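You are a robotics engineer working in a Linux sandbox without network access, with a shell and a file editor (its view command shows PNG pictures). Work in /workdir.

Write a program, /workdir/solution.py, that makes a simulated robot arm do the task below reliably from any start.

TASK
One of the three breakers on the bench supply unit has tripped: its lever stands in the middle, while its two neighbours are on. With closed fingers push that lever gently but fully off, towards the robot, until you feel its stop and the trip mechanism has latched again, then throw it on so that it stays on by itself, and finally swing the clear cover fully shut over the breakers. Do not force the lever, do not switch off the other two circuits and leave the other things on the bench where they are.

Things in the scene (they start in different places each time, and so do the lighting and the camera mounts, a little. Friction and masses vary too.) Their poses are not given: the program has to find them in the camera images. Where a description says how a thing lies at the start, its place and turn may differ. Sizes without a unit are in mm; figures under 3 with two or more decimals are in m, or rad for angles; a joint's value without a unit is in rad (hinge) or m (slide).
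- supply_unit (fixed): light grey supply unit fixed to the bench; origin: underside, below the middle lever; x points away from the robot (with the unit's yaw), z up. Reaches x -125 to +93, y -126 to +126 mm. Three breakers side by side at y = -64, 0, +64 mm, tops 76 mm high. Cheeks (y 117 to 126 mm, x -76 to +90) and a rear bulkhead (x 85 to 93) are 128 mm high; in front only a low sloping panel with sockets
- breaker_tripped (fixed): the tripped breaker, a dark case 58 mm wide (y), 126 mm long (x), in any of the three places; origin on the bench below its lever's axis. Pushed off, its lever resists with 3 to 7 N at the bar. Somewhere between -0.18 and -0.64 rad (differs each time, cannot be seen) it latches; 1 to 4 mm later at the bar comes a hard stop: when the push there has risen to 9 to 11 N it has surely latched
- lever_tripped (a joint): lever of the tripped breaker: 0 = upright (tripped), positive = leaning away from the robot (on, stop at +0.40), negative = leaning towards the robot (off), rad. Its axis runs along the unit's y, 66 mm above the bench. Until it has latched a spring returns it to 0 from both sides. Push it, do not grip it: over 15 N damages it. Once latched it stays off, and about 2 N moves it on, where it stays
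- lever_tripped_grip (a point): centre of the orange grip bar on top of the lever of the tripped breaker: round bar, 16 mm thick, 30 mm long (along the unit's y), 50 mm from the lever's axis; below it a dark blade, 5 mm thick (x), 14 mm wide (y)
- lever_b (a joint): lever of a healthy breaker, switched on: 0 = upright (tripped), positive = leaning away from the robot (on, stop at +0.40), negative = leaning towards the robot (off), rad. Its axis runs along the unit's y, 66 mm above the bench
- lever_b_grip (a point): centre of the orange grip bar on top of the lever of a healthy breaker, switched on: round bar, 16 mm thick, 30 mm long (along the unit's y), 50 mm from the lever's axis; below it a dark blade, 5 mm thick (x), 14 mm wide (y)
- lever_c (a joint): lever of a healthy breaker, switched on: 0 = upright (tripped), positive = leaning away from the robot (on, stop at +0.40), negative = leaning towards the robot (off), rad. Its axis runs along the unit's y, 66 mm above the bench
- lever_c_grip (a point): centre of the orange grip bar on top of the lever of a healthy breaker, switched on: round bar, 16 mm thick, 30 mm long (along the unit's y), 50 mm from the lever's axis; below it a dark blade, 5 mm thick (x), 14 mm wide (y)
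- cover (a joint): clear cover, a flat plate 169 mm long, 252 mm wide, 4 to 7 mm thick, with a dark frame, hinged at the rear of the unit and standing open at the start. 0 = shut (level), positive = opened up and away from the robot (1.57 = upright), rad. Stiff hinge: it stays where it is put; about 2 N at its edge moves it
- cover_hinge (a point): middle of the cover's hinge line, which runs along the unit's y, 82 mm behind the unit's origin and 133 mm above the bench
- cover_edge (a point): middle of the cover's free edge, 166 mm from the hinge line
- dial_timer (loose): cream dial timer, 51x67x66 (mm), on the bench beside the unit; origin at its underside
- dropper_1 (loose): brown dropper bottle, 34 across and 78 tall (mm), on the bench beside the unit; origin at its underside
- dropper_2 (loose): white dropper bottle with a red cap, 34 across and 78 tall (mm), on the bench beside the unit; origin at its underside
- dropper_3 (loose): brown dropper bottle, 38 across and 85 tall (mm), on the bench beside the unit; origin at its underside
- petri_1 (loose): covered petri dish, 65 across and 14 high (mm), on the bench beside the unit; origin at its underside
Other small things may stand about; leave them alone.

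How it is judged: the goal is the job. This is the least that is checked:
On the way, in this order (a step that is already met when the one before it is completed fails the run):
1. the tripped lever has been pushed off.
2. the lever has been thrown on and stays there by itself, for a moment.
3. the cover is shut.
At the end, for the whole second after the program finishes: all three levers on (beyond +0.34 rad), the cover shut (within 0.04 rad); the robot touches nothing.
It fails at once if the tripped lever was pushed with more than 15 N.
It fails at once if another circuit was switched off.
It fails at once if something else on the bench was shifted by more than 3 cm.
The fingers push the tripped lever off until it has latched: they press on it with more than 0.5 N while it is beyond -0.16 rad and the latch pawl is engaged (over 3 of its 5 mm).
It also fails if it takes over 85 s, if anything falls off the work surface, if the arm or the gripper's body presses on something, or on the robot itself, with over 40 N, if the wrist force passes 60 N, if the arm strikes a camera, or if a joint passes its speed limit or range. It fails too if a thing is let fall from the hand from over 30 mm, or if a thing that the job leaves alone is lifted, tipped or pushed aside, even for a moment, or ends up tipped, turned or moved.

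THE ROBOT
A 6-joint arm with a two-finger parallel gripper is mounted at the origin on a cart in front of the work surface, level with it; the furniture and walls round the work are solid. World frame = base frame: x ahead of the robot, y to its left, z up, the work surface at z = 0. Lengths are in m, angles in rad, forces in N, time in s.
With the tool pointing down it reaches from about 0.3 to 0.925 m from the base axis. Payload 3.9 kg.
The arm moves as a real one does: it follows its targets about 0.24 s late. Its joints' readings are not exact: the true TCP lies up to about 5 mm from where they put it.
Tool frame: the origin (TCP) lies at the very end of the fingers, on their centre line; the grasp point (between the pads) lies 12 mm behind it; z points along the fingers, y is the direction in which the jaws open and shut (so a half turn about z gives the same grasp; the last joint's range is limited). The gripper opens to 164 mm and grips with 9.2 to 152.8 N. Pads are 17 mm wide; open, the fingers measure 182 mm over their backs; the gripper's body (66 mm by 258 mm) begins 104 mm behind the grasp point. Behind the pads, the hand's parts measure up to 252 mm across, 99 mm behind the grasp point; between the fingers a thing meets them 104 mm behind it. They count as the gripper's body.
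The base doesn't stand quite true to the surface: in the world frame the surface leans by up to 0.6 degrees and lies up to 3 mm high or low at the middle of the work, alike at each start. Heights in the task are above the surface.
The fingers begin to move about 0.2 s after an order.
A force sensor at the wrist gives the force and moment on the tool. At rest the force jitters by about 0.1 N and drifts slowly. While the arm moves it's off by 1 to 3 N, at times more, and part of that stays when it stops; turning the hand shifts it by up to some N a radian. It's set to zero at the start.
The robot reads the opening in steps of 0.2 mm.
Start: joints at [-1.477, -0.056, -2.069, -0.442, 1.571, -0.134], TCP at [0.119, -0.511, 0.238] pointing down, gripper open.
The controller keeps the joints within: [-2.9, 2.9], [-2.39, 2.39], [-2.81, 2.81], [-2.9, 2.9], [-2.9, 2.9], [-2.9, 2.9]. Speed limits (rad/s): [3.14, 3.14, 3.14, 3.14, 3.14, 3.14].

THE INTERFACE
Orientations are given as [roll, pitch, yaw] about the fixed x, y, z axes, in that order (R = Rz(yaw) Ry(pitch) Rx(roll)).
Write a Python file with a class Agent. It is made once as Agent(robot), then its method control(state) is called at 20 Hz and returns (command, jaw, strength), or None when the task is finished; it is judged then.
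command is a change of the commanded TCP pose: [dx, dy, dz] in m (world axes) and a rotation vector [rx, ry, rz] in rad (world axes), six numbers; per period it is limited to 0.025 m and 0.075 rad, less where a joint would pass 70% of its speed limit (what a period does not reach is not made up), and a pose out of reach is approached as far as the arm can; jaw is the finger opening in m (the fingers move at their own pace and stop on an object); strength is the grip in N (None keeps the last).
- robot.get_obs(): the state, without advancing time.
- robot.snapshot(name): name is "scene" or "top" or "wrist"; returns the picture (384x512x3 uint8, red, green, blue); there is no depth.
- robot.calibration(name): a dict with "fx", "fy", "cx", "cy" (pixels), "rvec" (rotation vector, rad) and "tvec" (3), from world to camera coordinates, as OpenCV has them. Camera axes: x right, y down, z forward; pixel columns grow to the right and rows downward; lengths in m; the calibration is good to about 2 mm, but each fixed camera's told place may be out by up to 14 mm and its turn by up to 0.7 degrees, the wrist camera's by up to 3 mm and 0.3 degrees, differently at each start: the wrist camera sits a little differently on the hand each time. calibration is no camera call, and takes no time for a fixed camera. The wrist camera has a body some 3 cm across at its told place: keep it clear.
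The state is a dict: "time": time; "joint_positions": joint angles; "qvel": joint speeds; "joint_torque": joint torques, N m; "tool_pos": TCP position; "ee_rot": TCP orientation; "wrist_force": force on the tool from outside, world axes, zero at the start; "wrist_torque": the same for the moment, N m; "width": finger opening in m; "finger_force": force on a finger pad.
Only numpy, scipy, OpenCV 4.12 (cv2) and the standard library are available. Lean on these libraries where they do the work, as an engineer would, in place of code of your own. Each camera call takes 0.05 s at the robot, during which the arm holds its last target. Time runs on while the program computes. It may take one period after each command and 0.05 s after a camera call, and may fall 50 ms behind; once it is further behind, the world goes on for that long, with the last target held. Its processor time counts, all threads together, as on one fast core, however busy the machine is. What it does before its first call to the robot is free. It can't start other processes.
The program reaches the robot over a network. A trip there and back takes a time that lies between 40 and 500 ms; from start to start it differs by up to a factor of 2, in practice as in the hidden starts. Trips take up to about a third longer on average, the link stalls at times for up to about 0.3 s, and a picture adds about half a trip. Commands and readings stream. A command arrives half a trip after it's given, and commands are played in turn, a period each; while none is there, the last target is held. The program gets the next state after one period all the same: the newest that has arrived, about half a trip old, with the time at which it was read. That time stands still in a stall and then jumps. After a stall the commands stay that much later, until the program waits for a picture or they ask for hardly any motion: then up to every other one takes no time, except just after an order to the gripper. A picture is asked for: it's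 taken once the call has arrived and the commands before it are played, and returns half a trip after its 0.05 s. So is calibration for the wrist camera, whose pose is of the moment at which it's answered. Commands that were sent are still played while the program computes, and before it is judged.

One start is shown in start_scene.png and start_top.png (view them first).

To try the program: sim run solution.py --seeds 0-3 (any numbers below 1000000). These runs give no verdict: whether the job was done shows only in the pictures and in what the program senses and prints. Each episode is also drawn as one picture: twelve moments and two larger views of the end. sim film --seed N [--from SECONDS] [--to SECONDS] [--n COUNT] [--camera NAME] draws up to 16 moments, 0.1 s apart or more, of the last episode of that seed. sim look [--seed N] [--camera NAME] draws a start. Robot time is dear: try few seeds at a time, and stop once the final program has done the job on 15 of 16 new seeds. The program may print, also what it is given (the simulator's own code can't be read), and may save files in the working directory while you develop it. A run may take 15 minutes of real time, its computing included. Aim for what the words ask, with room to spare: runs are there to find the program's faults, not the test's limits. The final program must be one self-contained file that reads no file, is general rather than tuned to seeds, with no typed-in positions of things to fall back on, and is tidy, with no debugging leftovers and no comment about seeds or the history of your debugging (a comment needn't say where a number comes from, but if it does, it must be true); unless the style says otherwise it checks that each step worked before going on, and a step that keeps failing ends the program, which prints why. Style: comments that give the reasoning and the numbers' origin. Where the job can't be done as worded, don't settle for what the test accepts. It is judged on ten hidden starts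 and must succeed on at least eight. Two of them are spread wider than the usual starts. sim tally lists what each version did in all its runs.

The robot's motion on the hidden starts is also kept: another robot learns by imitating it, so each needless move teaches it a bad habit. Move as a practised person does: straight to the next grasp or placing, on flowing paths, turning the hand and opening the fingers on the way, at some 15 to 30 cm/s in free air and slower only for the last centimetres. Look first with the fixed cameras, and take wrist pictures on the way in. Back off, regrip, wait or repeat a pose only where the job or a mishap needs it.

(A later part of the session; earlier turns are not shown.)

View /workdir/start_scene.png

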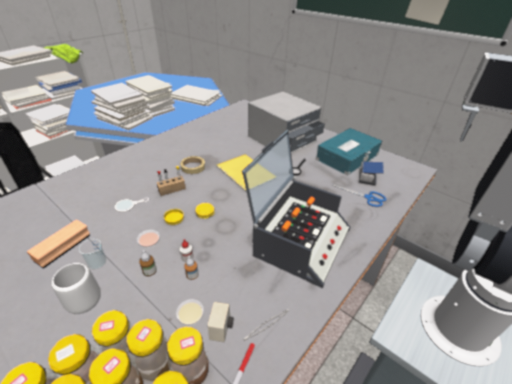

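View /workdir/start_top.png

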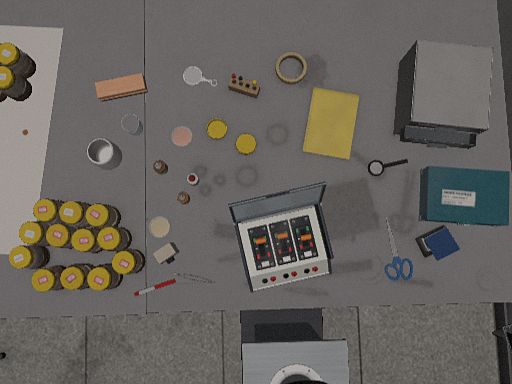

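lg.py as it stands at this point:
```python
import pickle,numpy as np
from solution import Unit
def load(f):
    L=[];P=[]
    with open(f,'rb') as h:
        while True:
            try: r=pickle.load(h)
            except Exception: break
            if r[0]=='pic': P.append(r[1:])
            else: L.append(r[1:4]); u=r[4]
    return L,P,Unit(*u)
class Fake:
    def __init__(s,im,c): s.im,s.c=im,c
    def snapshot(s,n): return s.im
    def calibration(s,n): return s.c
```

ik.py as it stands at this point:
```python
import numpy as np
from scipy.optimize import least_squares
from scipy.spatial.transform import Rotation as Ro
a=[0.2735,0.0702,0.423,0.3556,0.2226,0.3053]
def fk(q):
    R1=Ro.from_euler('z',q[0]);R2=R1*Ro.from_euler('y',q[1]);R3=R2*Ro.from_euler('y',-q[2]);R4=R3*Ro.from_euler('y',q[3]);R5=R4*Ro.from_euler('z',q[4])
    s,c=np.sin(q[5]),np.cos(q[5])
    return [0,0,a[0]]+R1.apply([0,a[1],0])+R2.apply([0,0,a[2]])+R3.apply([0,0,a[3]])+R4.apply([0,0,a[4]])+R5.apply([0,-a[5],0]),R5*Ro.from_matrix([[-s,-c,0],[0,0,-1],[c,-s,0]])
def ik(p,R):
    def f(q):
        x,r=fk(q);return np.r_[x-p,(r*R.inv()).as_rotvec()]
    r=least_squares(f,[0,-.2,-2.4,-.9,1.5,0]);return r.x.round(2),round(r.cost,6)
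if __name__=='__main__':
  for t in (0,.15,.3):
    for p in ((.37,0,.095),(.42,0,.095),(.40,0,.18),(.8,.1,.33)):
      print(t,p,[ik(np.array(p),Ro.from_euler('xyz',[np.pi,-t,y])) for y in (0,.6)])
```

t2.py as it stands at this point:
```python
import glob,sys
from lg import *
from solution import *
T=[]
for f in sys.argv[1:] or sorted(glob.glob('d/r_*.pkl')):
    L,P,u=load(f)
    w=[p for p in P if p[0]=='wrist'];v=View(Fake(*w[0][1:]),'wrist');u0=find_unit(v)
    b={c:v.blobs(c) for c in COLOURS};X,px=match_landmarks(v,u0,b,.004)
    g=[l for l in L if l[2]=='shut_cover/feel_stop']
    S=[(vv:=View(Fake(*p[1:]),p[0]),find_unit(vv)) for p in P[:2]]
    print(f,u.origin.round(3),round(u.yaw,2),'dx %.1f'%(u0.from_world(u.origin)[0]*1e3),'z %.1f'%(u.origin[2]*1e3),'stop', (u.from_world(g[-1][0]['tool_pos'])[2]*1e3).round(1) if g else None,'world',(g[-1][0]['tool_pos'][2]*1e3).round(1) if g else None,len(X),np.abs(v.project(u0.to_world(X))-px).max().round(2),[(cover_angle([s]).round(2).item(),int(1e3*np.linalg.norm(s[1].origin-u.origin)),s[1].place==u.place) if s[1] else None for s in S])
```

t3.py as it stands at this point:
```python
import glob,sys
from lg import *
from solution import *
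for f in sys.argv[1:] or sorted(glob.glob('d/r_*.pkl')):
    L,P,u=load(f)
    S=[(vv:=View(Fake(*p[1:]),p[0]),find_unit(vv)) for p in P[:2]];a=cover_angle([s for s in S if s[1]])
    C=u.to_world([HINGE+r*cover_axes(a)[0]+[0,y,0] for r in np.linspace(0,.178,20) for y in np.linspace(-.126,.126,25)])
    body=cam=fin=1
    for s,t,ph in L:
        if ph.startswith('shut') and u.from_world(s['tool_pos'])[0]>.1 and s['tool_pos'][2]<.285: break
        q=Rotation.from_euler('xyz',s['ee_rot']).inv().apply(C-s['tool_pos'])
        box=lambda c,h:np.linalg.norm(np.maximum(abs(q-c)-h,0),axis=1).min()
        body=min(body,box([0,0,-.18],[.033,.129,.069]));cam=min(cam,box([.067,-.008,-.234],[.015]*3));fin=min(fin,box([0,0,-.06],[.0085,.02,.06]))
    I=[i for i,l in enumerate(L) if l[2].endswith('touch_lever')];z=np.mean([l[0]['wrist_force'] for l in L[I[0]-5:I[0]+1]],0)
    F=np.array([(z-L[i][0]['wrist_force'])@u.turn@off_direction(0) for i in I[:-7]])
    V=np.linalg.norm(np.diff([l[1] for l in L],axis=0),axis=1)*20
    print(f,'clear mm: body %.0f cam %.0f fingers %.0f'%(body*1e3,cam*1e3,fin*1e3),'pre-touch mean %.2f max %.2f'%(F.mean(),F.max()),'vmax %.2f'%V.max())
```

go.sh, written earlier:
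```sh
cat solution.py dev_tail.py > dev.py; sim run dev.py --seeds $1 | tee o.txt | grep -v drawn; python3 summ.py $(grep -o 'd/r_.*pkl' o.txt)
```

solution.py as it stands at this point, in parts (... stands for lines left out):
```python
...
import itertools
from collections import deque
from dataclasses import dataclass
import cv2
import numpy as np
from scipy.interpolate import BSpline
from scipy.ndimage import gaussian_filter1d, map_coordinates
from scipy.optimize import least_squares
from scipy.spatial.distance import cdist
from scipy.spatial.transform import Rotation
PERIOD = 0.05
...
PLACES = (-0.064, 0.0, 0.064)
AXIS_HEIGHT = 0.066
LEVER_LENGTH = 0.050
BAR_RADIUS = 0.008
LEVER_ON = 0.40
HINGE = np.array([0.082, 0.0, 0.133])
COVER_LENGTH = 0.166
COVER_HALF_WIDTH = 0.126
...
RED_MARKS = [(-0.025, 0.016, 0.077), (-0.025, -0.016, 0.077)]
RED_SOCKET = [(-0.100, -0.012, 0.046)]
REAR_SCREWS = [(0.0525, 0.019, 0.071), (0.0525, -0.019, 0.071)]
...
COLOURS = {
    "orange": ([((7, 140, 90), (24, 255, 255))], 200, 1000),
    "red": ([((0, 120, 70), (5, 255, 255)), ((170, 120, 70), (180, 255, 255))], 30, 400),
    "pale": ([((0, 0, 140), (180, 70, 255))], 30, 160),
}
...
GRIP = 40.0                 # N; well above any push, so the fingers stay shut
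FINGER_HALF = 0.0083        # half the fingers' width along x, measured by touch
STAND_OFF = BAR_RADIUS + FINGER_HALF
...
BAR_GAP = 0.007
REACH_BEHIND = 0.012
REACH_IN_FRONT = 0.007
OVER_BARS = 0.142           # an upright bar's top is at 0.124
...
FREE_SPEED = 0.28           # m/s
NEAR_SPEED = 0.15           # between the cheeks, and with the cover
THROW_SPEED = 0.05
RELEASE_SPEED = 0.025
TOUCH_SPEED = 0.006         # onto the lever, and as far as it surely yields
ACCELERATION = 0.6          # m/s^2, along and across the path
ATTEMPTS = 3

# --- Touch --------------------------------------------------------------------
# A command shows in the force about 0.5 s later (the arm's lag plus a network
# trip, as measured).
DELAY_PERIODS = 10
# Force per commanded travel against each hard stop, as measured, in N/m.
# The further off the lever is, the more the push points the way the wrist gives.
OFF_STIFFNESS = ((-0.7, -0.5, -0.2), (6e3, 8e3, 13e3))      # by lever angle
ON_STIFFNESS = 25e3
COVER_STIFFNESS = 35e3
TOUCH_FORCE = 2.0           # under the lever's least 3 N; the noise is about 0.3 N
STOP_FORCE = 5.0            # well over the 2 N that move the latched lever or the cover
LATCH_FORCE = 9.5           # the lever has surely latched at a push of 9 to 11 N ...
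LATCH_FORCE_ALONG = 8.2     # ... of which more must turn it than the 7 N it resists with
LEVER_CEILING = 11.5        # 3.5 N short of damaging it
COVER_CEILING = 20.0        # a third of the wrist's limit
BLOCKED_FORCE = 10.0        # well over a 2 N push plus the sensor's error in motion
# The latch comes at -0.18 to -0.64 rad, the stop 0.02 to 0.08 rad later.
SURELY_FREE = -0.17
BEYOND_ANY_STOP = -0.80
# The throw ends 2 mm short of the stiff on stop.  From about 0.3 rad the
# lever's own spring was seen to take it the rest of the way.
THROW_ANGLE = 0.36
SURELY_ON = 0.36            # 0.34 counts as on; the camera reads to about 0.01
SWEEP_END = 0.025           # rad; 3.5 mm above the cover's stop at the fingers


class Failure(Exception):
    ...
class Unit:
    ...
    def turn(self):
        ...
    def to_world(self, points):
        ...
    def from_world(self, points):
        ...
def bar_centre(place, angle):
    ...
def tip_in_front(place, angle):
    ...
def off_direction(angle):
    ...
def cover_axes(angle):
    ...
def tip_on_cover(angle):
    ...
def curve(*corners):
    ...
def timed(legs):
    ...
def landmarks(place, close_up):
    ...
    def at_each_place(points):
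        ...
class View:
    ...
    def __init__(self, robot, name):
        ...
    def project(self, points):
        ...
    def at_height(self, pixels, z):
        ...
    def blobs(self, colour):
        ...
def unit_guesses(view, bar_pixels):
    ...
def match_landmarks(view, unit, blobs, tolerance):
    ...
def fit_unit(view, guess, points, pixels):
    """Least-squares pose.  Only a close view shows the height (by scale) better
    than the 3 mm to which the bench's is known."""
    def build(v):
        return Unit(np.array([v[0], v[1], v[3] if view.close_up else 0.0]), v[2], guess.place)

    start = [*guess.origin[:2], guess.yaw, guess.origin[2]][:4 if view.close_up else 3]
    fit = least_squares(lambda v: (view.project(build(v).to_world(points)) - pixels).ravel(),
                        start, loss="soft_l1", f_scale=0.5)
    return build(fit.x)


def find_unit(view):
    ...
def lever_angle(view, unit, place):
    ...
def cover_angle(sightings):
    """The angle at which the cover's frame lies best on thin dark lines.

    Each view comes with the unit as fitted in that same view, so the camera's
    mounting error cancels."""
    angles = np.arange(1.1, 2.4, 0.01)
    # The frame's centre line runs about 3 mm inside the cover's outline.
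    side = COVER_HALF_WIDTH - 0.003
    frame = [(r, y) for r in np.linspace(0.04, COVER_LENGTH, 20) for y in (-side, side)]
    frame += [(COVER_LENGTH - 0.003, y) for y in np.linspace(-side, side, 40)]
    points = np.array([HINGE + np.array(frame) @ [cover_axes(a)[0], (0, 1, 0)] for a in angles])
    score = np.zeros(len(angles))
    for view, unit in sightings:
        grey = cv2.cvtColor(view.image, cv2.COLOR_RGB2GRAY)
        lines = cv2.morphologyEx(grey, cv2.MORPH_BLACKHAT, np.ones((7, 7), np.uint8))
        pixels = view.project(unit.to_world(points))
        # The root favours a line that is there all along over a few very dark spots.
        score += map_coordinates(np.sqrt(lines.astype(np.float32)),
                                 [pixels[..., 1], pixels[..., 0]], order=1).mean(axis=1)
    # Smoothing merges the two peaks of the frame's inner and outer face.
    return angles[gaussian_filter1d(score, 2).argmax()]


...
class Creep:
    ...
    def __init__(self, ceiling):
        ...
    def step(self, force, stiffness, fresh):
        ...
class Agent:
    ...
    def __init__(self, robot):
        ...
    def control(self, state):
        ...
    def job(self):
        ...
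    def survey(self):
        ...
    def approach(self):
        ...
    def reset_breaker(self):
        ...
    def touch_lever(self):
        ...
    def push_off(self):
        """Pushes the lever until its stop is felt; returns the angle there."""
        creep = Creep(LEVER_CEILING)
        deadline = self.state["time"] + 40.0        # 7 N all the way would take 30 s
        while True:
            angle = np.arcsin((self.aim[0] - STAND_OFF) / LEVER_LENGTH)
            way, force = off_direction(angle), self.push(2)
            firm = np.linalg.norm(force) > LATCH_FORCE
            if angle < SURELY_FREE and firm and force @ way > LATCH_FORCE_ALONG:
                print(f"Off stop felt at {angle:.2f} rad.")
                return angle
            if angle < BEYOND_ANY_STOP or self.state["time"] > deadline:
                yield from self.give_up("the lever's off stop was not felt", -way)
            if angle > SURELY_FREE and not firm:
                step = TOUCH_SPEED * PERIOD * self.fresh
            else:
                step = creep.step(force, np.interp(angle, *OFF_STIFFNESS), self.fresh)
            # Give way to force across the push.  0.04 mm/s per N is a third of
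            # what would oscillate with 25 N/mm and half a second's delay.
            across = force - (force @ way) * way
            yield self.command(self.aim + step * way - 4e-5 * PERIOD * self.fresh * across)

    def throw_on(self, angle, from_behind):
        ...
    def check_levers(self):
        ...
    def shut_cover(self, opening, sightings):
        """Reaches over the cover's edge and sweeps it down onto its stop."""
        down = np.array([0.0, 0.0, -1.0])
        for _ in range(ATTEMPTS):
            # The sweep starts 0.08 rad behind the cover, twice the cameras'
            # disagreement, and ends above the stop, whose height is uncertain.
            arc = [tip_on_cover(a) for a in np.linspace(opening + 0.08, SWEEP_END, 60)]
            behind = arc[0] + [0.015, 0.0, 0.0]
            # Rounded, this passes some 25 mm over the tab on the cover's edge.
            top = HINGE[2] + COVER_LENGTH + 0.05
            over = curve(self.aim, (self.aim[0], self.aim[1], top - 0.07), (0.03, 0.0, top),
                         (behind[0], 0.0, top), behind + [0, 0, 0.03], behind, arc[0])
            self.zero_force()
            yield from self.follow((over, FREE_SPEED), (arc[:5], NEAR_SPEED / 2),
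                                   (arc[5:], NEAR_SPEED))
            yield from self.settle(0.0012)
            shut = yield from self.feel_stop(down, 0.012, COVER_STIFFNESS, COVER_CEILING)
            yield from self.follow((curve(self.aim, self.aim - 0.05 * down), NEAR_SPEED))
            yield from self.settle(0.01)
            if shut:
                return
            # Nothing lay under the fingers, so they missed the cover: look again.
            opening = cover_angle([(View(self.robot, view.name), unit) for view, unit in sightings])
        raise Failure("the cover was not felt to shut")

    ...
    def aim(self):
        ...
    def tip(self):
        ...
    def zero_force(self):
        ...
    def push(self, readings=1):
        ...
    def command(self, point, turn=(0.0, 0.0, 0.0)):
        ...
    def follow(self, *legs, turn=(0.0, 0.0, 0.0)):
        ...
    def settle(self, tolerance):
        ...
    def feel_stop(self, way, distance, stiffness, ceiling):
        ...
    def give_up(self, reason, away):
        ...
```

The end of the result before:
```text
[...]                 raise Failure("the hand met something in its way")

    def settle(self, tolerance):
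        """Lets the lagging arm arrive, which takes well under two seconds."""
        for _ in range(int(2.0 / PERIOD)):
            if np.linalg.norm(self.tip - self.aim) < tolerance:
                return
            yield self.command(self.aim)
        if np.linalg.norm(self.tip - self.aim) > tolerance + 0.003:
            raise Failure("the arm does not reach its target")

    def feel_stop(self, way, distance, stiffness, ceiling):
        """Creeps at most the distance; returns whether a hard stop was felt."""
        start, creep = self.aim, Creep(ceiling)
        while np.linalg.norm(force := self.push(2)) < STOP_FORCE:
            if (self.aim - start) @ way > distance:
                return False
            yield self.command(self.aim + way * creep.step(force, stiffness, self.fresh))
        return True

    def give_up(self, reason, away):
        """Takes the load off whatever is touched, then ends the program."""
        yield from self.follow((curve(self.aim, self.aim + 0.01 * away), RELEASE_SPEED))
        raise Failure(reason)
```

```bash
cd /workdir; for s in 25 27 37 38; do sim look --seed $s --camera scene; done | grep -o '/workdir.*' > looks2.txt; python3 - <<'E'
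import cv2,numpy as np
A=open('looks.txt').read().split();B=open('looks2.txt').read().split()
r1=[cv2.resize(cv2.imread(A[s-20])[120:320,200:400],None,fx=2.3,fy=2.3,interpolation=cv2.INTER_CUBIC) for s in (25,27,37,38)]
r2=[cv2.resize(cv2.imread(b)[100:300,200:400],None,fx=2.3,fy=2.3,interpolation=cv2.INTER_CUBIC) for b in B]
cv2.imwrite('m.png',np.vstack([np.hstack(r1),np.hstack(r2)]))
E
```

View /workdir/m.png

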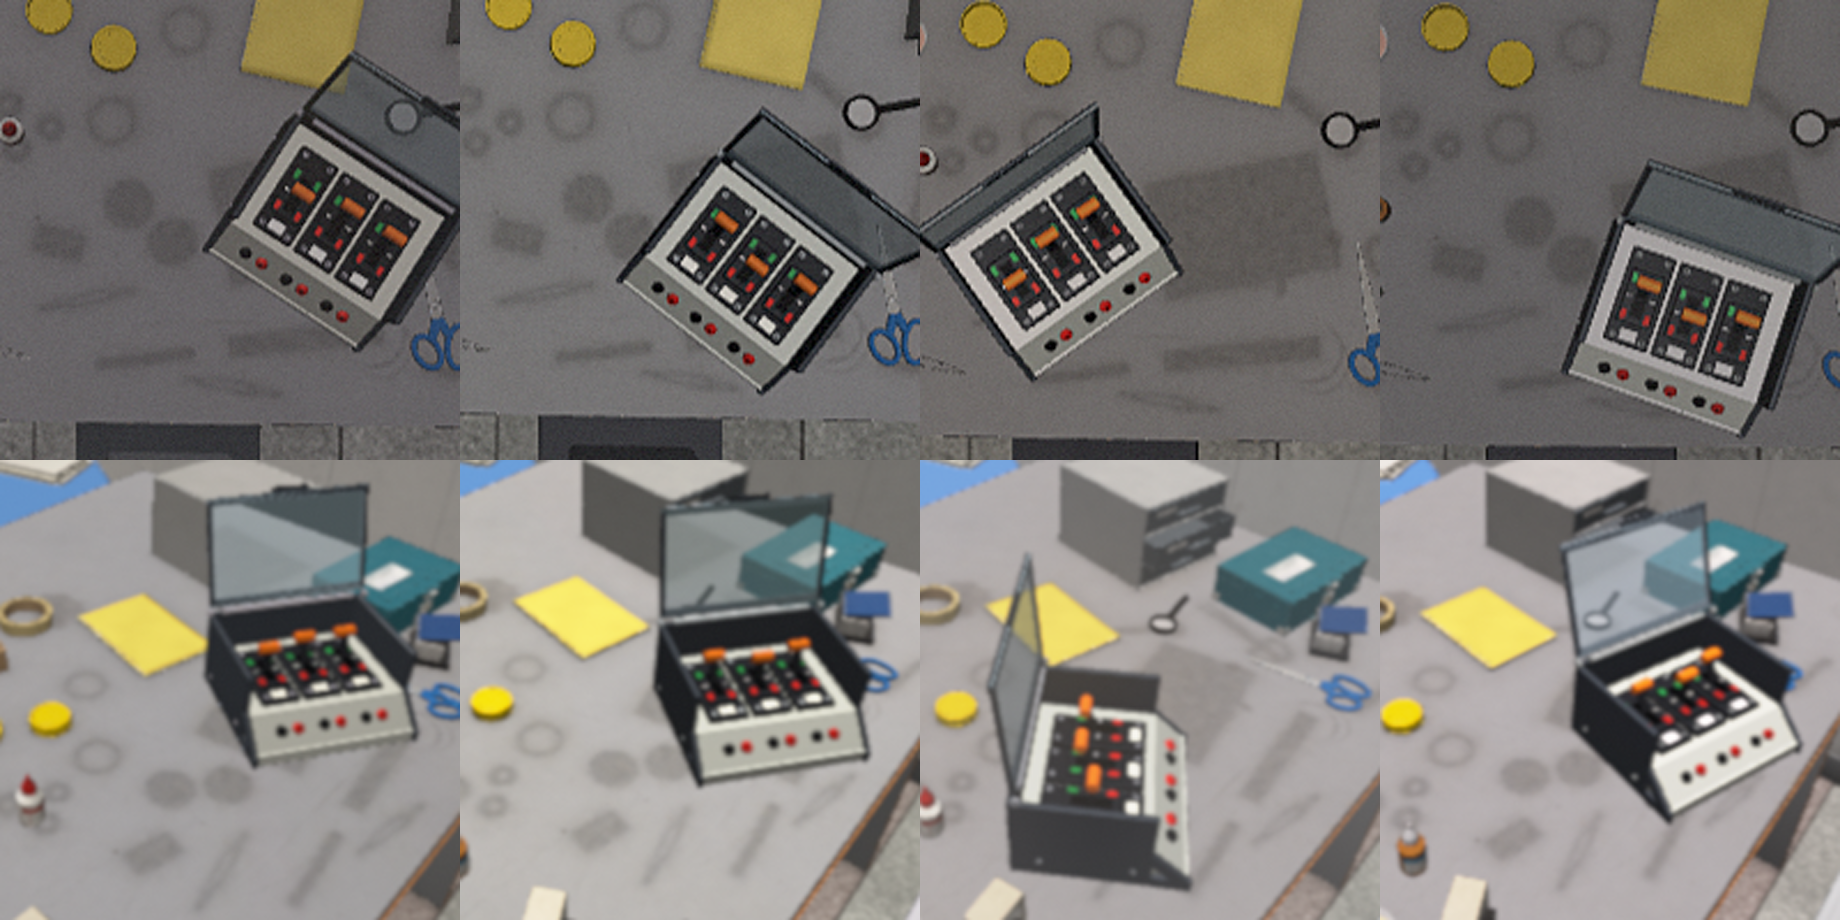

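```bash
cd /workdir; python3 - <<'E'
s=open('solution.py').read()
def rep(a,b):
    global s
    assert s.count(a)==1,(a,s.count(a)); s=s.replace(a,b)
rep('''        pixels = view.project(unit.to_world(points))
''','''        # The hinge is a dark line too, parallel to the free edge: blank it out.
        ends = view.project(unit.to_world([HINGE + (0, y, 0) for y in (-2 * side, 2 * side)]))
        cv2.polylines(lines, [ends.round().astype(np.int32)], False, 0, thickness=9)
        pixels = view.project(unit.to_world(points))
''')
rep('''twice the cameras'
            # disagreement,''','''twice the cameras' usual
            # disagreement,''')
rep('''    """Least-squares pose.  Only a close view shows the height (by scale) better
    than the 3 mm to which the bench's is known."""''','''    """Least-squares pose.  Only a close view shows the height (by scale); in the
    others the unit is taken to stand at z = 0."""''')
rep('''# Force per commanded travel against each hard stop, as measured, in N/m.
# The further''','''# Force per commanded travel against each hard stop in N/m, estimated from
# pushes on them.  The further''')
rep("the more the push points the way the wrist gives.","the more the push points the\n# way the wrist gives.")
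open('solution.py','w').write(s)
open('sol_score.py','w').write(s.replace("return angles[gaussian_filter1d(score, 2).argmax()]","g=gaussian_filter1d(score,2);a=angles[g.argmax()];return round(float(a),2),round(float(g.max()),1),round(float(g[abs(angles-a)>.15].max()),1)"))
E
cat > t5.py <<'E'
import glob
from lg import *
from sol_score import *
from ik import ik
c=pickle.load(open('d/s0.pkl','rb'))['top'][1]
print([cover_angle([(v:=View(Fake(cv2.imread(f)[:,:,::-1].copy(),c),'top'),find_unit(v))]) for f in open('looks.txt').read().split()])
print([cover_angle([(v:=View(Fake(*p[1:]),p[0]),find_unit(v)) for p in load(f)[1][:2]]) for f in glob.glob('d/r_*')])
for x,y,yaw,pl in itertools.product((.41,.64),(-.15,.25),(-.75,.75),(-.064,.064)):
    u=Unit(np.array([x,y,0]),yaw,pl);aim=u.from_world([.119,-.511,.238]);look=np.array([-.035,pl,.18]);bow=look+.15*(aim-look)+[-.02,0,.05]
    P=u.to_world(timed([(curve(aim,bow,look),.28)]));sh=np.sin(np.minimum(np.linspace(0,1.25,len(P)+1),1)[1:]*np.pi/2)**2
    C=u.to_world([HINGE+r*cover_axes(1.68)[0]+[0,b,0] for r in np.linspace(0,.178,20) for b in np.linspace(-.126,.126,25)])
    body=1
    for p,k in zip(P,sh):
        q=Rotation.from_euler('xyz',[np.pi,0,-1.343+(yaw+1.343)*k]).inv().apply(C-p)
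        body=min(body,np.linalg.norm(np.maximum(abs(q-[0,0,-.18])-[.033,.129,.069],0),axis=1).min())
    R=Rotation.from_euler('xyz',[np.pi,0,yaw])
    print(x,y,yaw,pl,'body %.0f'%(body*1e3),'q3',ik(u.to_world([-.06,pl,.096]),R)[0][2],ik(u.to_world([.17,0,.34]),R))
E
python3 t5.py
```

```text
[(1.72, 4.8, 3.7), (1.77, 4.6, 3.3), (1.84, 5.3, 5.0), (1.79, 5.9, 4.1), (1.87, 6.1, 4.9), (1.86, 4.7, 3.7), (1.78, 6.4, 4.0), (1.8, 5.0, 4.7), (1.76, 6.1, 3.8), (1.74, 6.3, 3.9), (1.74, 4.7, 4.2), (1.74, 4.4, 3.0), (1.85, 6.1, 4.4), (1.84, 5.7, 4.4), (1.87, 6.4, 4.2), (1.71, 5.5, 4.2), (1.83, 5.7, 4.1), (1.71, 4.5, 3.9), (1.96, 5.2, 3.6), (1.75, 5.3, 4.1), (1.76, 4.5, 3.9), (1.79, 5.8, 4.0), (1.87, 5.5, 4.3), (1.77, 5.7, 4.0)]
[(1.81, 12.6, 5.0), (1.84, 12.6, 8.2), (1.78, 12.6, 6.6), (1.76, 12.4, 7.2), (1.74, 11.5, 6.6), (1.79, 10.5, 7.1), (1.75, 10.3, 5.2)]
0.41 -0.15 -0.75 -0.064 body 66 q3 -2.7 (array([-0.58,  0.04, -1.67, -0.14,  1.57,  0.17]), np.float64(0.0))
0.41 -0.15 -0.75 0.064 body 52 q3 -2.58 (array([-0.58,  0.04, -1.67, -0.14,  1.57,  0.17]), np.float64(0.0))
0.41 -0.15 0.75 -0.064 body 101 q3 -2.43 (array([-0.2 , -0.1 , -1.81, -0.14,  1.57, -0.95]), np.float64(0.0))
0.41 -0.15 0.75 0.064 body 101 q3 -2.71 (array([-0.2 , -0.1 , -1.81, -0.14,  1.57, -0.95]), np.float64(0.0))
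0.41 0.25 -0.75 -0.064 body 27 q3 -2.6 (array([ 0.12, -0.07, -1.78, -0.14,  1.57,  0.87]), np.float64(0.0))
0.41 0.25 -0.75 0.064 body 24 q3 -2.28 (array([ 0.12, -0.07, -1.78, -0.14,  1.57,  0.87]), np.float64(0.0))
0.41 0.25 0.75 -0.064 body 101 q3 -2.52 (array([ 0.49,  0.16, -1.54, -0.13,  1.57, -0.26]), np.float64(0.0))
0.41 0.25 0.75 0.064 body 101 q3 -2.59 (array([ 0.49,  0.16, -1.54, -0.13,  1.57, -0.26]), np.float64(0.0))
0.64 -0.15 -0.75 -0.064 body 101 q3 -2.17 (array([-0.42,  0.57, -0.96,  0.04,  1.57,  0.33]), np.float64(0.0))
0.64 -0.15 -0.75 0.064 body 101 q3 -1.97 (array([-0.42,  0.57, -0.96,  0.04,  1.57,  0.33]), np.float64(0.0))
0.64 -0.15 0.75 -0.064 body 101 q3 -1.84 (array([-0.14,  0.45, -1.15, -0.03,  1.57, -0.89]), np.float64(0.0))
0.64 -0.15 0.75 0.064 body 101 q3 -2.17 (array([-0.14,  0.45, -1.15, -0.03,  1.57, -0.89]), np.float64(0.0))
0.64 0.25 -0.75 -0.064 body 74 q3 -2.08 (array([ 0.08,  0.48, -1.1 , -0.01,  1.57,  0.83]), np.float64(0.0))
0.64 0.25 -0.75 0.064 body 56 q3 -1.71 (array([ 0.08,  0.48, -1.1 , -0.01,  1.57,  0.83]), np.float64(0.0))
0.64 0.25 0.75 -0.064 body 101 q3 -1.91 (array([ 0.36,  0.69, -0.75,  0.13,  1.57, -0.39]), np.float64(0.0))
0.64 0.25 0.75 0.064 body 101 q3 -2.07 (array([ 0.36,  0.69, -0.75,  0.13,  1.57, -0.39]), np.float64(0.0))
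```

```bash
cd /workdir; bash go.sh 27-28; F=$(grep -o 'd/r_.*pkl' o.txt); bash go.sh 37-38; F="$F $(grep -o 'd/r_.*pkl' o.txt)"; python3 t2.py $F; python3 t3.py $F
```

```text
seed 27: ran (32.67 s)
  peaks (forces smoothed over 0.04 s; joint_speed as a share of its limit): {'wrist_N': 14.03, 'joint_speed': 0.23}
  printed:
    log d/r_1007158.pkl
    Off stop felt at -0.32 rad.
    Lever stands at 0.40 rad.
    Done: the breaker is on and the cover is shut.
seed 28: ran (43.94 s)
  peaks (forces smoothed over 0.04 s; joint_speed as a share of its limit): {'wrist_N': 14.15, 'joint_speed': 0.24}
  printed:
    log d/r_1395701.pkl
    Off stop felt at -0.73 rad.
    Lever stands at 0.40 rad.
    Done: the breaker is on and the cover is shut.
2 run
d/r_1007158.pkl [ 0.456 -0.114 -0.   ] -0.65 0.0 q3min -2.5
    approach> 3.4s 2.1N | touch_lever> 2.2s 2.2N | touch_lever 1.8s 3.8N | push_off 9.4s 10.1N | throw_on> 2.6s 10.1N | check_levers> 1.2s 1.3N | shut_cover> 5.4s 3.3N | shut_cover/feel_stop 3.9s 5.1N z=138.6 | shut_cover> 0.9s 14.2N |  0.0s 1.2N
d/r_1395701.pkl [ 0.551  0.201 -0.   ] 0.28 -0.064 q3min -2.38
    approach> 4.5s 2.2N | touch_lever> 2.1s 1.2N | touch_lever 2.0s 4.8N | push_off 18.8s 9.6N | throw_on> 3.2s 10.0N | check_levers> 1.2s 1.3N | shut_cover> 5.4s 2.9N | shut_cover/feel_stop 3.8s 5.9N z=138.8 | shut_cover> 0.9s 14.5N |  0.0s 0.7N
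seed 37: ran (40.21 s)
  peaks (forces smoothed over 0.04 s; joint_speed as a share of its limit): {'wrist_N': 14.46, 'joint_speed': 0.27}
  printed:
    log d/r_1324467.pkl
    Off stop felt at -0.64 rad.
    Lever stands at 0.39 rad.
    Done: the breaker is on and the cover is shut.
seed 38: ran (38.55 s)
  peaks (forces smoothed over 0.04 s; joint_speed as a share of its limit): {'wrist_N': 18.73, 'joint_speed': 0.24}
  printed:
    log d/r_1582570.pkl
    Off stop felt at -0.52 rad.
    Lever stands at 0.40 rad.
    Done: the breaker is on and the cover is shut.
2 run
d/r_1324467.pkl [ 0.499  0.115 -0.001] 0.63 0.064 q3min -2.5
    approach> 4.2s 2.1N | touch_lever> 2.1s 1.7N | touch_lever 1.6s 5.5N | push_off 17.1s 9.5N | throw_on> 3.0s 9.8N | check_levers> 1.2s 1.3N | shut_cover> 5.3s 3.3N | shut_cover/feel_stop 2.9s 6.1N z=139.5 | shut_cover> 0.9s 15.3N |  0.0s 1.3N
d/r_1582570.pkl [ 0.421 -0.098  0.001] -0.35 0.0 q3min -2.62
    approach> 3.5s 2.1N | touch_lever> 2.1s 1.3N | touch_lever 1.5s 6.0N | push_off 14.4s 11.1N | throw_on> 2.9s 11.1N | check_levers> 1.2s 1.5N | shut_cover> 5.5s 3.6N | shut_cover/feel_stop 4.6s 6.2N z=137.9 | shut_cover> 0.9s 19.2N |  0.0s 1.0N
d/r_1007158.pkl [ 0.456 -0.114 -0.   ] -0.65 dx 0.1 z -0.2 stop 138.6 world 138.5 15 1.0 [(1.82, 12, True), (1.85, 20, True)]
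d/r_1395701.pkl [ 0.551  0.201 -0.   ] 0.28 dx -1.5 z -0.0 stop 138.8 world 138.8 15 0.74 [(1.74, 17, True), (1.67, 26, True)]
d/r_1324467.pkl [ 0.499  0.115 -0.001] 0.63 dx 0.6 z -0.9 stop 139.5 world 138.6 14 0.69 [(1.72, 11, True), (1.71, 7, True)]
d/r_1582570.pkl [ 0.421 -0.098  0.001] -0.35 dx 2.3 z 0.7 stop 137.9 world 138.6 15 0.84 [(1.9, 18, True), (1.91, 12, True)]
d/r_1007158.pkl clear mm: body 44 cam 29 fingers 25 pre-touch mean -0.10 max 0.16 vmax 0.28
d/r_1395701.pkl clear mm: body 35 cam 13 fingers 26 pre-touch mean -0.09 max 0.27 vmax 0.28
d/r_1324467.pkl clear mm: body 36 cam 13 fingers 26 pre-touch mean -0.16 max 0.32 vmax 0.28
d/r_1582570.pkl clear mm: body 52 cam 42 fingers 24 pre-touch mean -0.07 max 0.18 vmax 0.28
```

```bash
cd /workdir; python3 - <<'E'
s=open('solution.py').read()
def rep(a,b):
    global s
    assert s.count(a)==1,(a,s.count(a)); s=s.replace(a,b)
rep("BEYOND_ANY_STOP = -0.80\n","BEYOND_ANY_STOP = -0.85     # the command runs about 0.06 rad on as the arm gives\n")
rep("        creep = Creep(LEVER_CEILING)\n","        creep, peak = Creep(LEVER_CEILING), 0.0\n")
rep("            firm = np","            peak = max(peak, np.linalg.norm(force))\n            firm = np")
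rep('felt at {angle:.2f} rad."','felt at {angle:.2f} rad; the push peaked at {peak:.1f} N."')
open('solution.py','w').write(s)
E
sim run solution.py --seeds 1000-1007 | tee f1.txt | grep -v drawn
```

```text
seed 1000: ran (34.47 s)
  peaks (forces smoothed over 0.04 s; joint_speed as a share of its limit): {'wrist_N': 13.65, 'joint_speed': 0.25}
  printed:
    Off stop felt at -0.31 rad; the push peaked at 9.7 N.
    Lever stands at 0.40 rad.
    Done: the breaker is on and the cover is shut.
seed 1001: ran (34.53 s)
  peaks (forces smoothed over 0.04 s; joint_speed as a share of its limit): {'wrist_N': 11.25, 'joint_speed': 0.23}
  printed:
    Off stop felt at -0.39 rad; the push peaked at 9.6 N.
    Lever stands at 0.40 rad.
    Done: the breaker is on and the cover is shut.
seed 1002: ran (40.03 s)
  peaks (forces smoothed over 0.04 s; joint_speed as a share of its limit): {'wrist_N': 12.81, 'joint_speed': 0.24}
  printed:
    Off stop felt at -0.55 rad; the push peaked at 10.4 N.
    Lever stands at 0.40 rad.
    Done: the breaker is on and the cover is shut.
seed 1003: ran (35.39 s)
  peaks (forces smoothed over 0.04 s; joint_speed as a share of its limit): {'wrist_N': 11.76, 'joint_speed': 0.27}
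  printed:
    Off stop felt at -0.44 rad; the push peaked at 9.6 N.
    Lever stands at 0.40 rad.
    Done: the breaker is on and the cover is shut.
seed 1004: ran (40.21 s)
  peaks (forces smoothed over 0.04 s; joint_speed as a share of its limit): {'wrist_N': 12.29, 'joint_speed': 0.24}
  printed:
    Off stop felt at -0.53 rad; the push peaked at 9.5 N.
    Lever stands at 0.40 rad.
    Done: the breaker is on and the cover is shut.
seed 1005: ran (35.98 s)
  peaks (forces smoothed over 0.04 s; joint_speed as a share of its limit): {'wrist_N': 14.84, 'joint_speed': 0.24}
  printed:
    Off stop felt at -0.36 rad; the push peaked at 10.0 N.
    Lever stands at 0.40 rad.
    Done: the breaker is on and the cover is shut.
seed 1006: ran (33.36 s)
  peaks (forces smoothed over 0.04 s; joint_speed as a share of its limit): {'wrist_N': 16.48, 'joint_speed': 0.25}
  printed:
    Off stop felt at -0.32 rad; the push peaked at 10.0 N.
    Lever stands at 0.40 rad.
    Done: the breaker is on and the cover is shut.
seed 1007: ran (32.51 s)
  peaks (forces smoothed over 0.04 s; joint_speed as a share of its limit): {'wrist_N': 11.66, 'joint_speed': 0.25}
  printed:
    Off stop felt at -0.34 rad; the push peaked at 9.5 N.
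    Lever stands at 0.40 rad.
    Done: the breaker is on and the cover is shut.
8 run
```

```bash
cd /workdir; sim run solution.py --seeds 1008-1015 | tee f2.txt | grep -v -e drawn -e printed; python3 - <<'E'
import re,cv2,numpy as np
F=re.findall(r'picture: (\S+)',open('f1.txt').read()+open('f2.txt').read())
I=[cv2.imread(f) for f in F]
T=[np.hstack([cv2.resize(i[675:965,70:560],(372,220),interpolation=cv2.INTER_AREA),cv2.resize(i[790:1050,750:1080],(279,220),interpolation=cv2.INTER_AREA)]) for i in I]
T+=[T[0]*0]*2
cv2.imwrite('m.png',np.vstack([np.hstack(T[i:i+3]) for i in range(0,18,3)]))
E
sim film --seed 1015 --from 22 --n 12; sim tally
```

View /workdir/m.png

```text
seed 1008: ran (34.84 s)
  peaks (forces smoothed over 0.04 s; joint_speed as a share of its limit): {'wrist_N': 12.29, 'joint_speed': 0.25}
    Off stop felt at -0.32 rad; the push peaked at 10.0 N.
    Lever stands at 0.40 rad.
    Done: the breaker is on and the cover is shut.
seed 1009: ran (40.6 s)
  peaks (forces smoothed over 0.04 s; joint_speed as a share of its limit): {'wrist_N': 15.0, 'joint_speed': 0.26}
    Off stop felt at -0.61 rad; the push peaked at 9.8 N.
    Lever stands at 0.40 rad.
    Done: the breaker is on and the cover is shut.
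seed 1010: ran (35.12 s)
  peaks (forces smoothed over 0.04 s; joint_speed as a share of its limit): {'wrist_N': 10.44, 'joint_speed': 0.28}
    Off stop felt at -0.41 rad; the push peaked at 10.0 N.
    Lever stands at 0.40 rad.
    Done: the breaker is on and the cover is shut.
seed 1011: ran (39.97 s)
  peaks (forces smoothed over 0.04 s; joint_speed as a share of its limit): {'wrist_N': 13.54, 'joint_speed': 0.26}
    Off stop felt at -0.55 rad; the push peaked at 9.5 N.
    Lever stands at 0.40 rad.
    Done: the breaker is on and the cover is shut.
seed 1012: ran (41.78 s)
  peaks (forces smoothed over 0.04 s; joint_speed as a share of its limit): {'wrist_N': 13.4, 'joint_speed': 0.24}
    Off stop felt at -0.59 rad; the push peaked at 10.7 N.
    Lever stands at 0.40 rad.
    Done: the breaker is on and the cover is shut.
seed 1013: ran (38.93 s)
  peaks (forces smoothed over 0.04 s; joint_speed as a share of its limit): {'wrist_N': 12.36, 'joint_speed': 0.25}
    Off stop felt at -0.51 rad; the push peaked at 9.6 N.
    Lever stands at 0.40 rad.
    Done: the breaker is on and the cover is shut.
seed 1014: ran (38.47 s)
  peaks (forces smoothed over 0.04 s; joint_speed as a share of its limit): {'wrist_N': 16.71, 'joint_speed': 0.26}
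    Off stop felt at -0.50 rad; the push peaked at 10.4 N.
    Lever stands at 0.40 rad.
    Done: the breaker is on and the cover is shut.
seed 1015: ran (41.73 s)
  peaks (forces smoothed over 0.04 s; joint_speed as a share of its limit): {'wrist_N': 17.19, 'joint_speed': 0.27}
    Off stop felt at -0.60 rad; the push peaked at 10.1 N.
    Lever stands at 0.40 rad.
    Done: the breaker is on and the cover is shut.
8 run
picture: /workdir/pics/part_2_1015.png
version 1, probe0.py: 6 runs, on seeds 0-5; peak wrist force 0 N, highest fall 0 mm, largest shift of a thing to be left alone 0 mm
version 2, probe1.py: 1 runs, on seeds 0; peak wrist force 1 N, highest fall 0 mm, largest shift of a thing to be left alone 0 mm
version 3, dev.py: 1 runs, on seeds 0; peak wrist force 60 N, highest fall 0 mm, largest shift of a thing to be left alone 0 mm
version 4, dev.py: 1 runs, on seeds 0; peak wrist force 19 N, highest fall 0 mm, largest shift of a thing to be left alone 0 mm
version 5, dev.py: 3 runs, on seeds 0-2; peak wrist force 63 N, highest fall 0 mm, largest shift of a thing to be left alone 0 mm
version 6, dev.py: 4 runs, on seeds 3-6; peak wrist force 15 N, highest fall 0 mm, largest shift of a thing to be left alone 0 mm
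version 7, devf.py: 1 runs, on seeds 6; peak wrist force 12 N, highest fall 0 mm, largest shift of a thing to be left alone 0 mm
version 8, dev.py: 4 runs, on seeds 27-28,37-38; peak wrist force 19 N, highest fall 0 mm, largest shift of a thing to be left alone 0 mm
version 9, solution.py as it stands: 16 runs, on seeds 1000-1015; peak wrist force 17 N, highest fall 0 mm, largest shift of a thing to be left alone 0 mm
```

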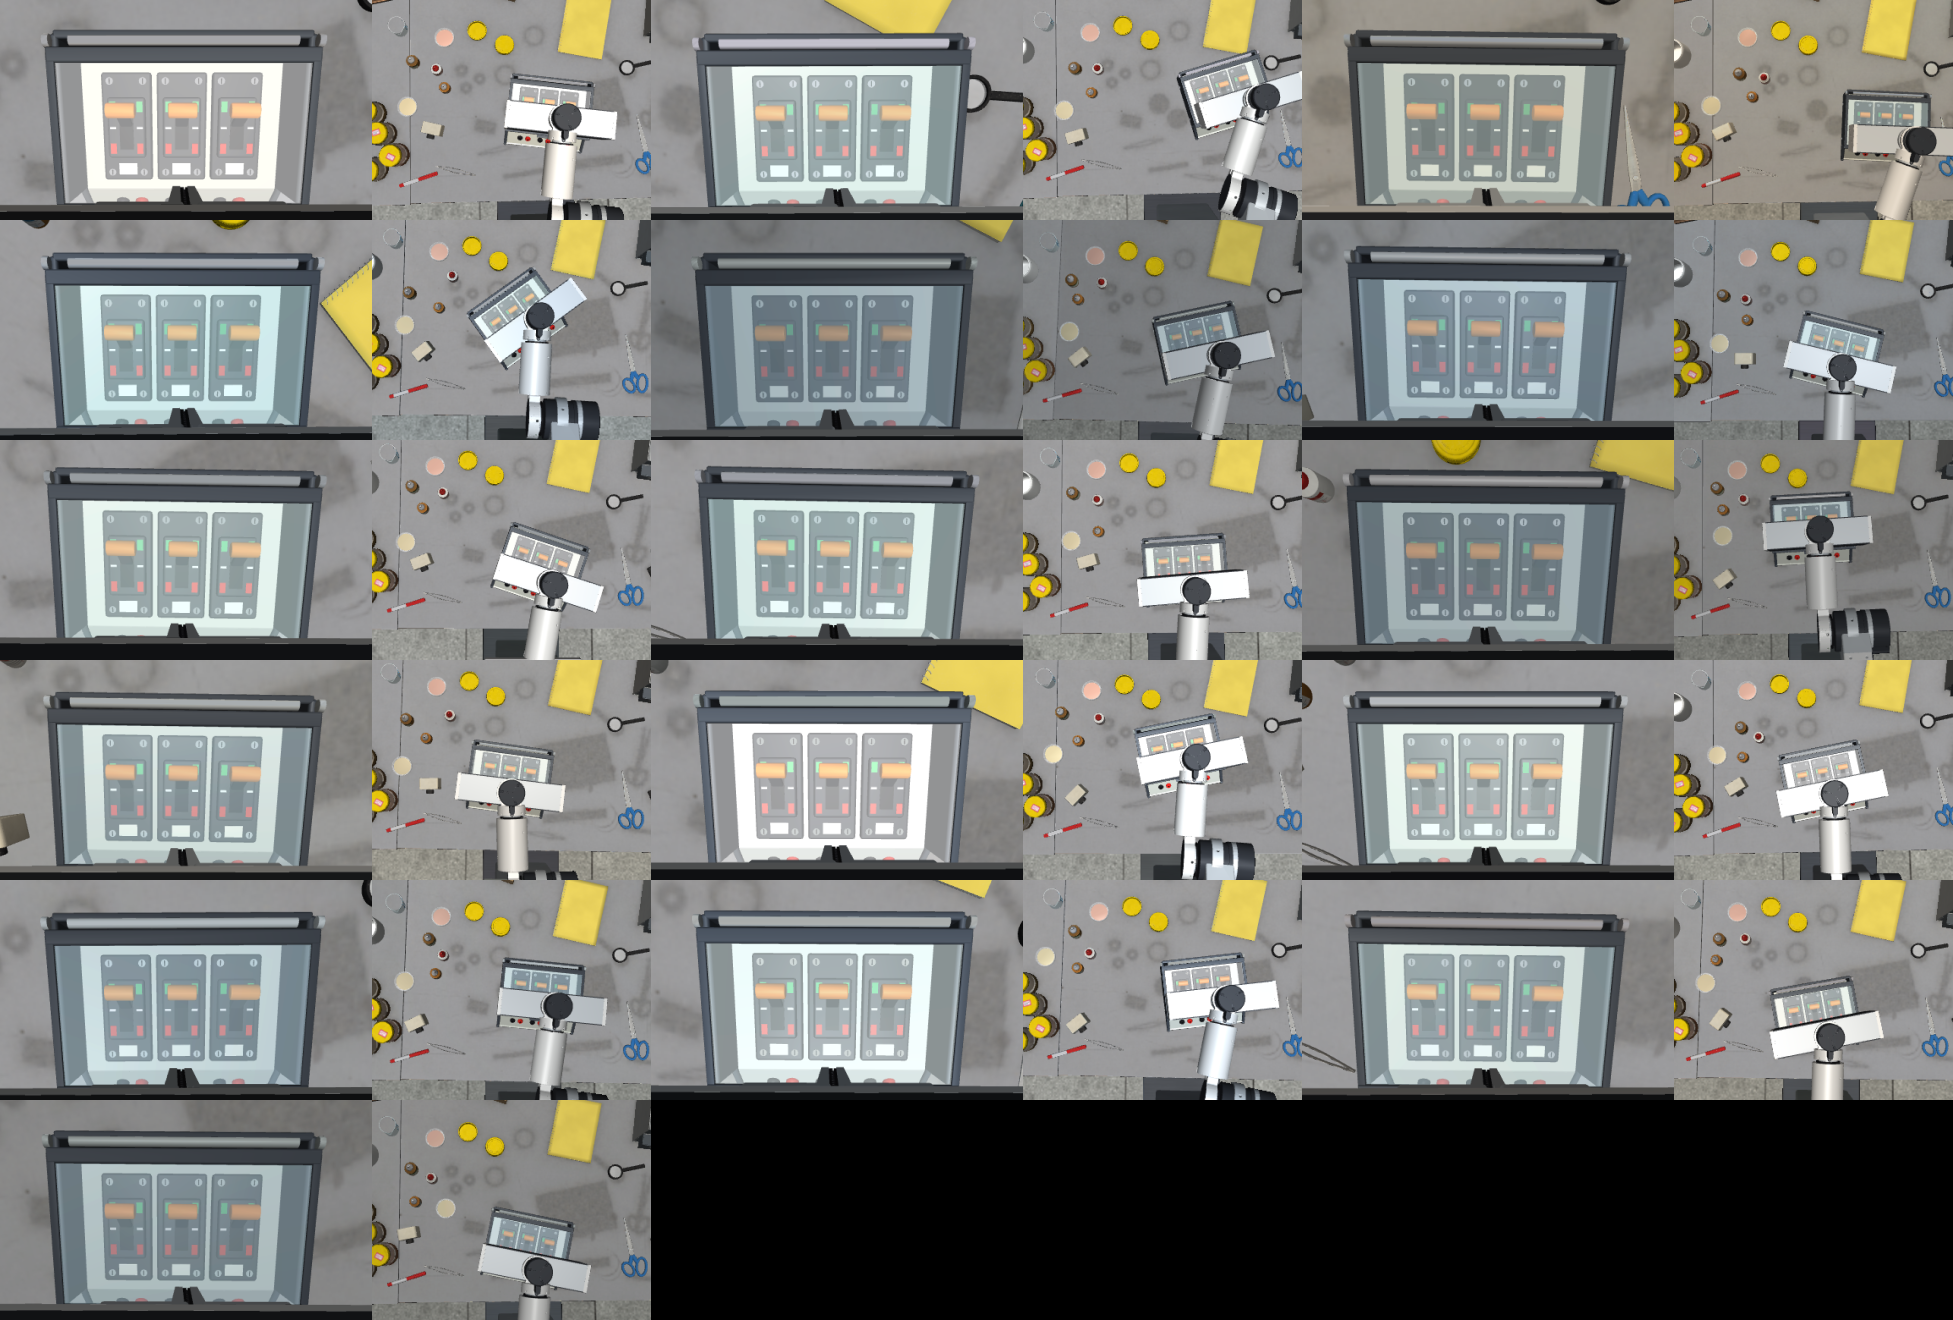

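View /workdir/pics/part_2_1015.png

```bash
cd /workdir; mkdir -p scratch; for f in *.py *.txt *.sh m.png top.png scene.png d; do [ $f != solution.py ] && mv $f scratch/; done; rm -rf __pycache__; grep -n -i -E 'seed|pickle|open\(' solution.py; wc -l solution.py; ls; sim tally | tail -1
```

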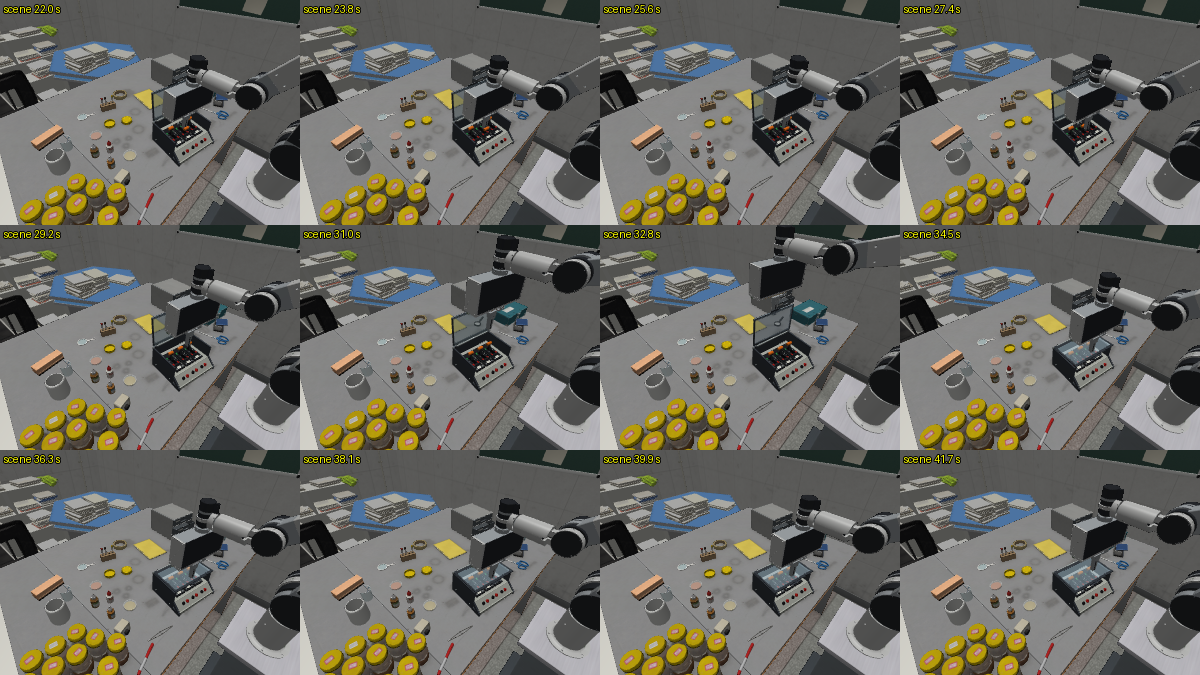

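```text
602 solution.py
pics
scratch
solution.py
start_scene.png
start_top.png
version 9, solution.py as it stands: 16 runs, on seeds 1000-1015; peak wrist force 17 N, highest fall 0 mm, largest shift of a thing to be left alone 0 mm
```

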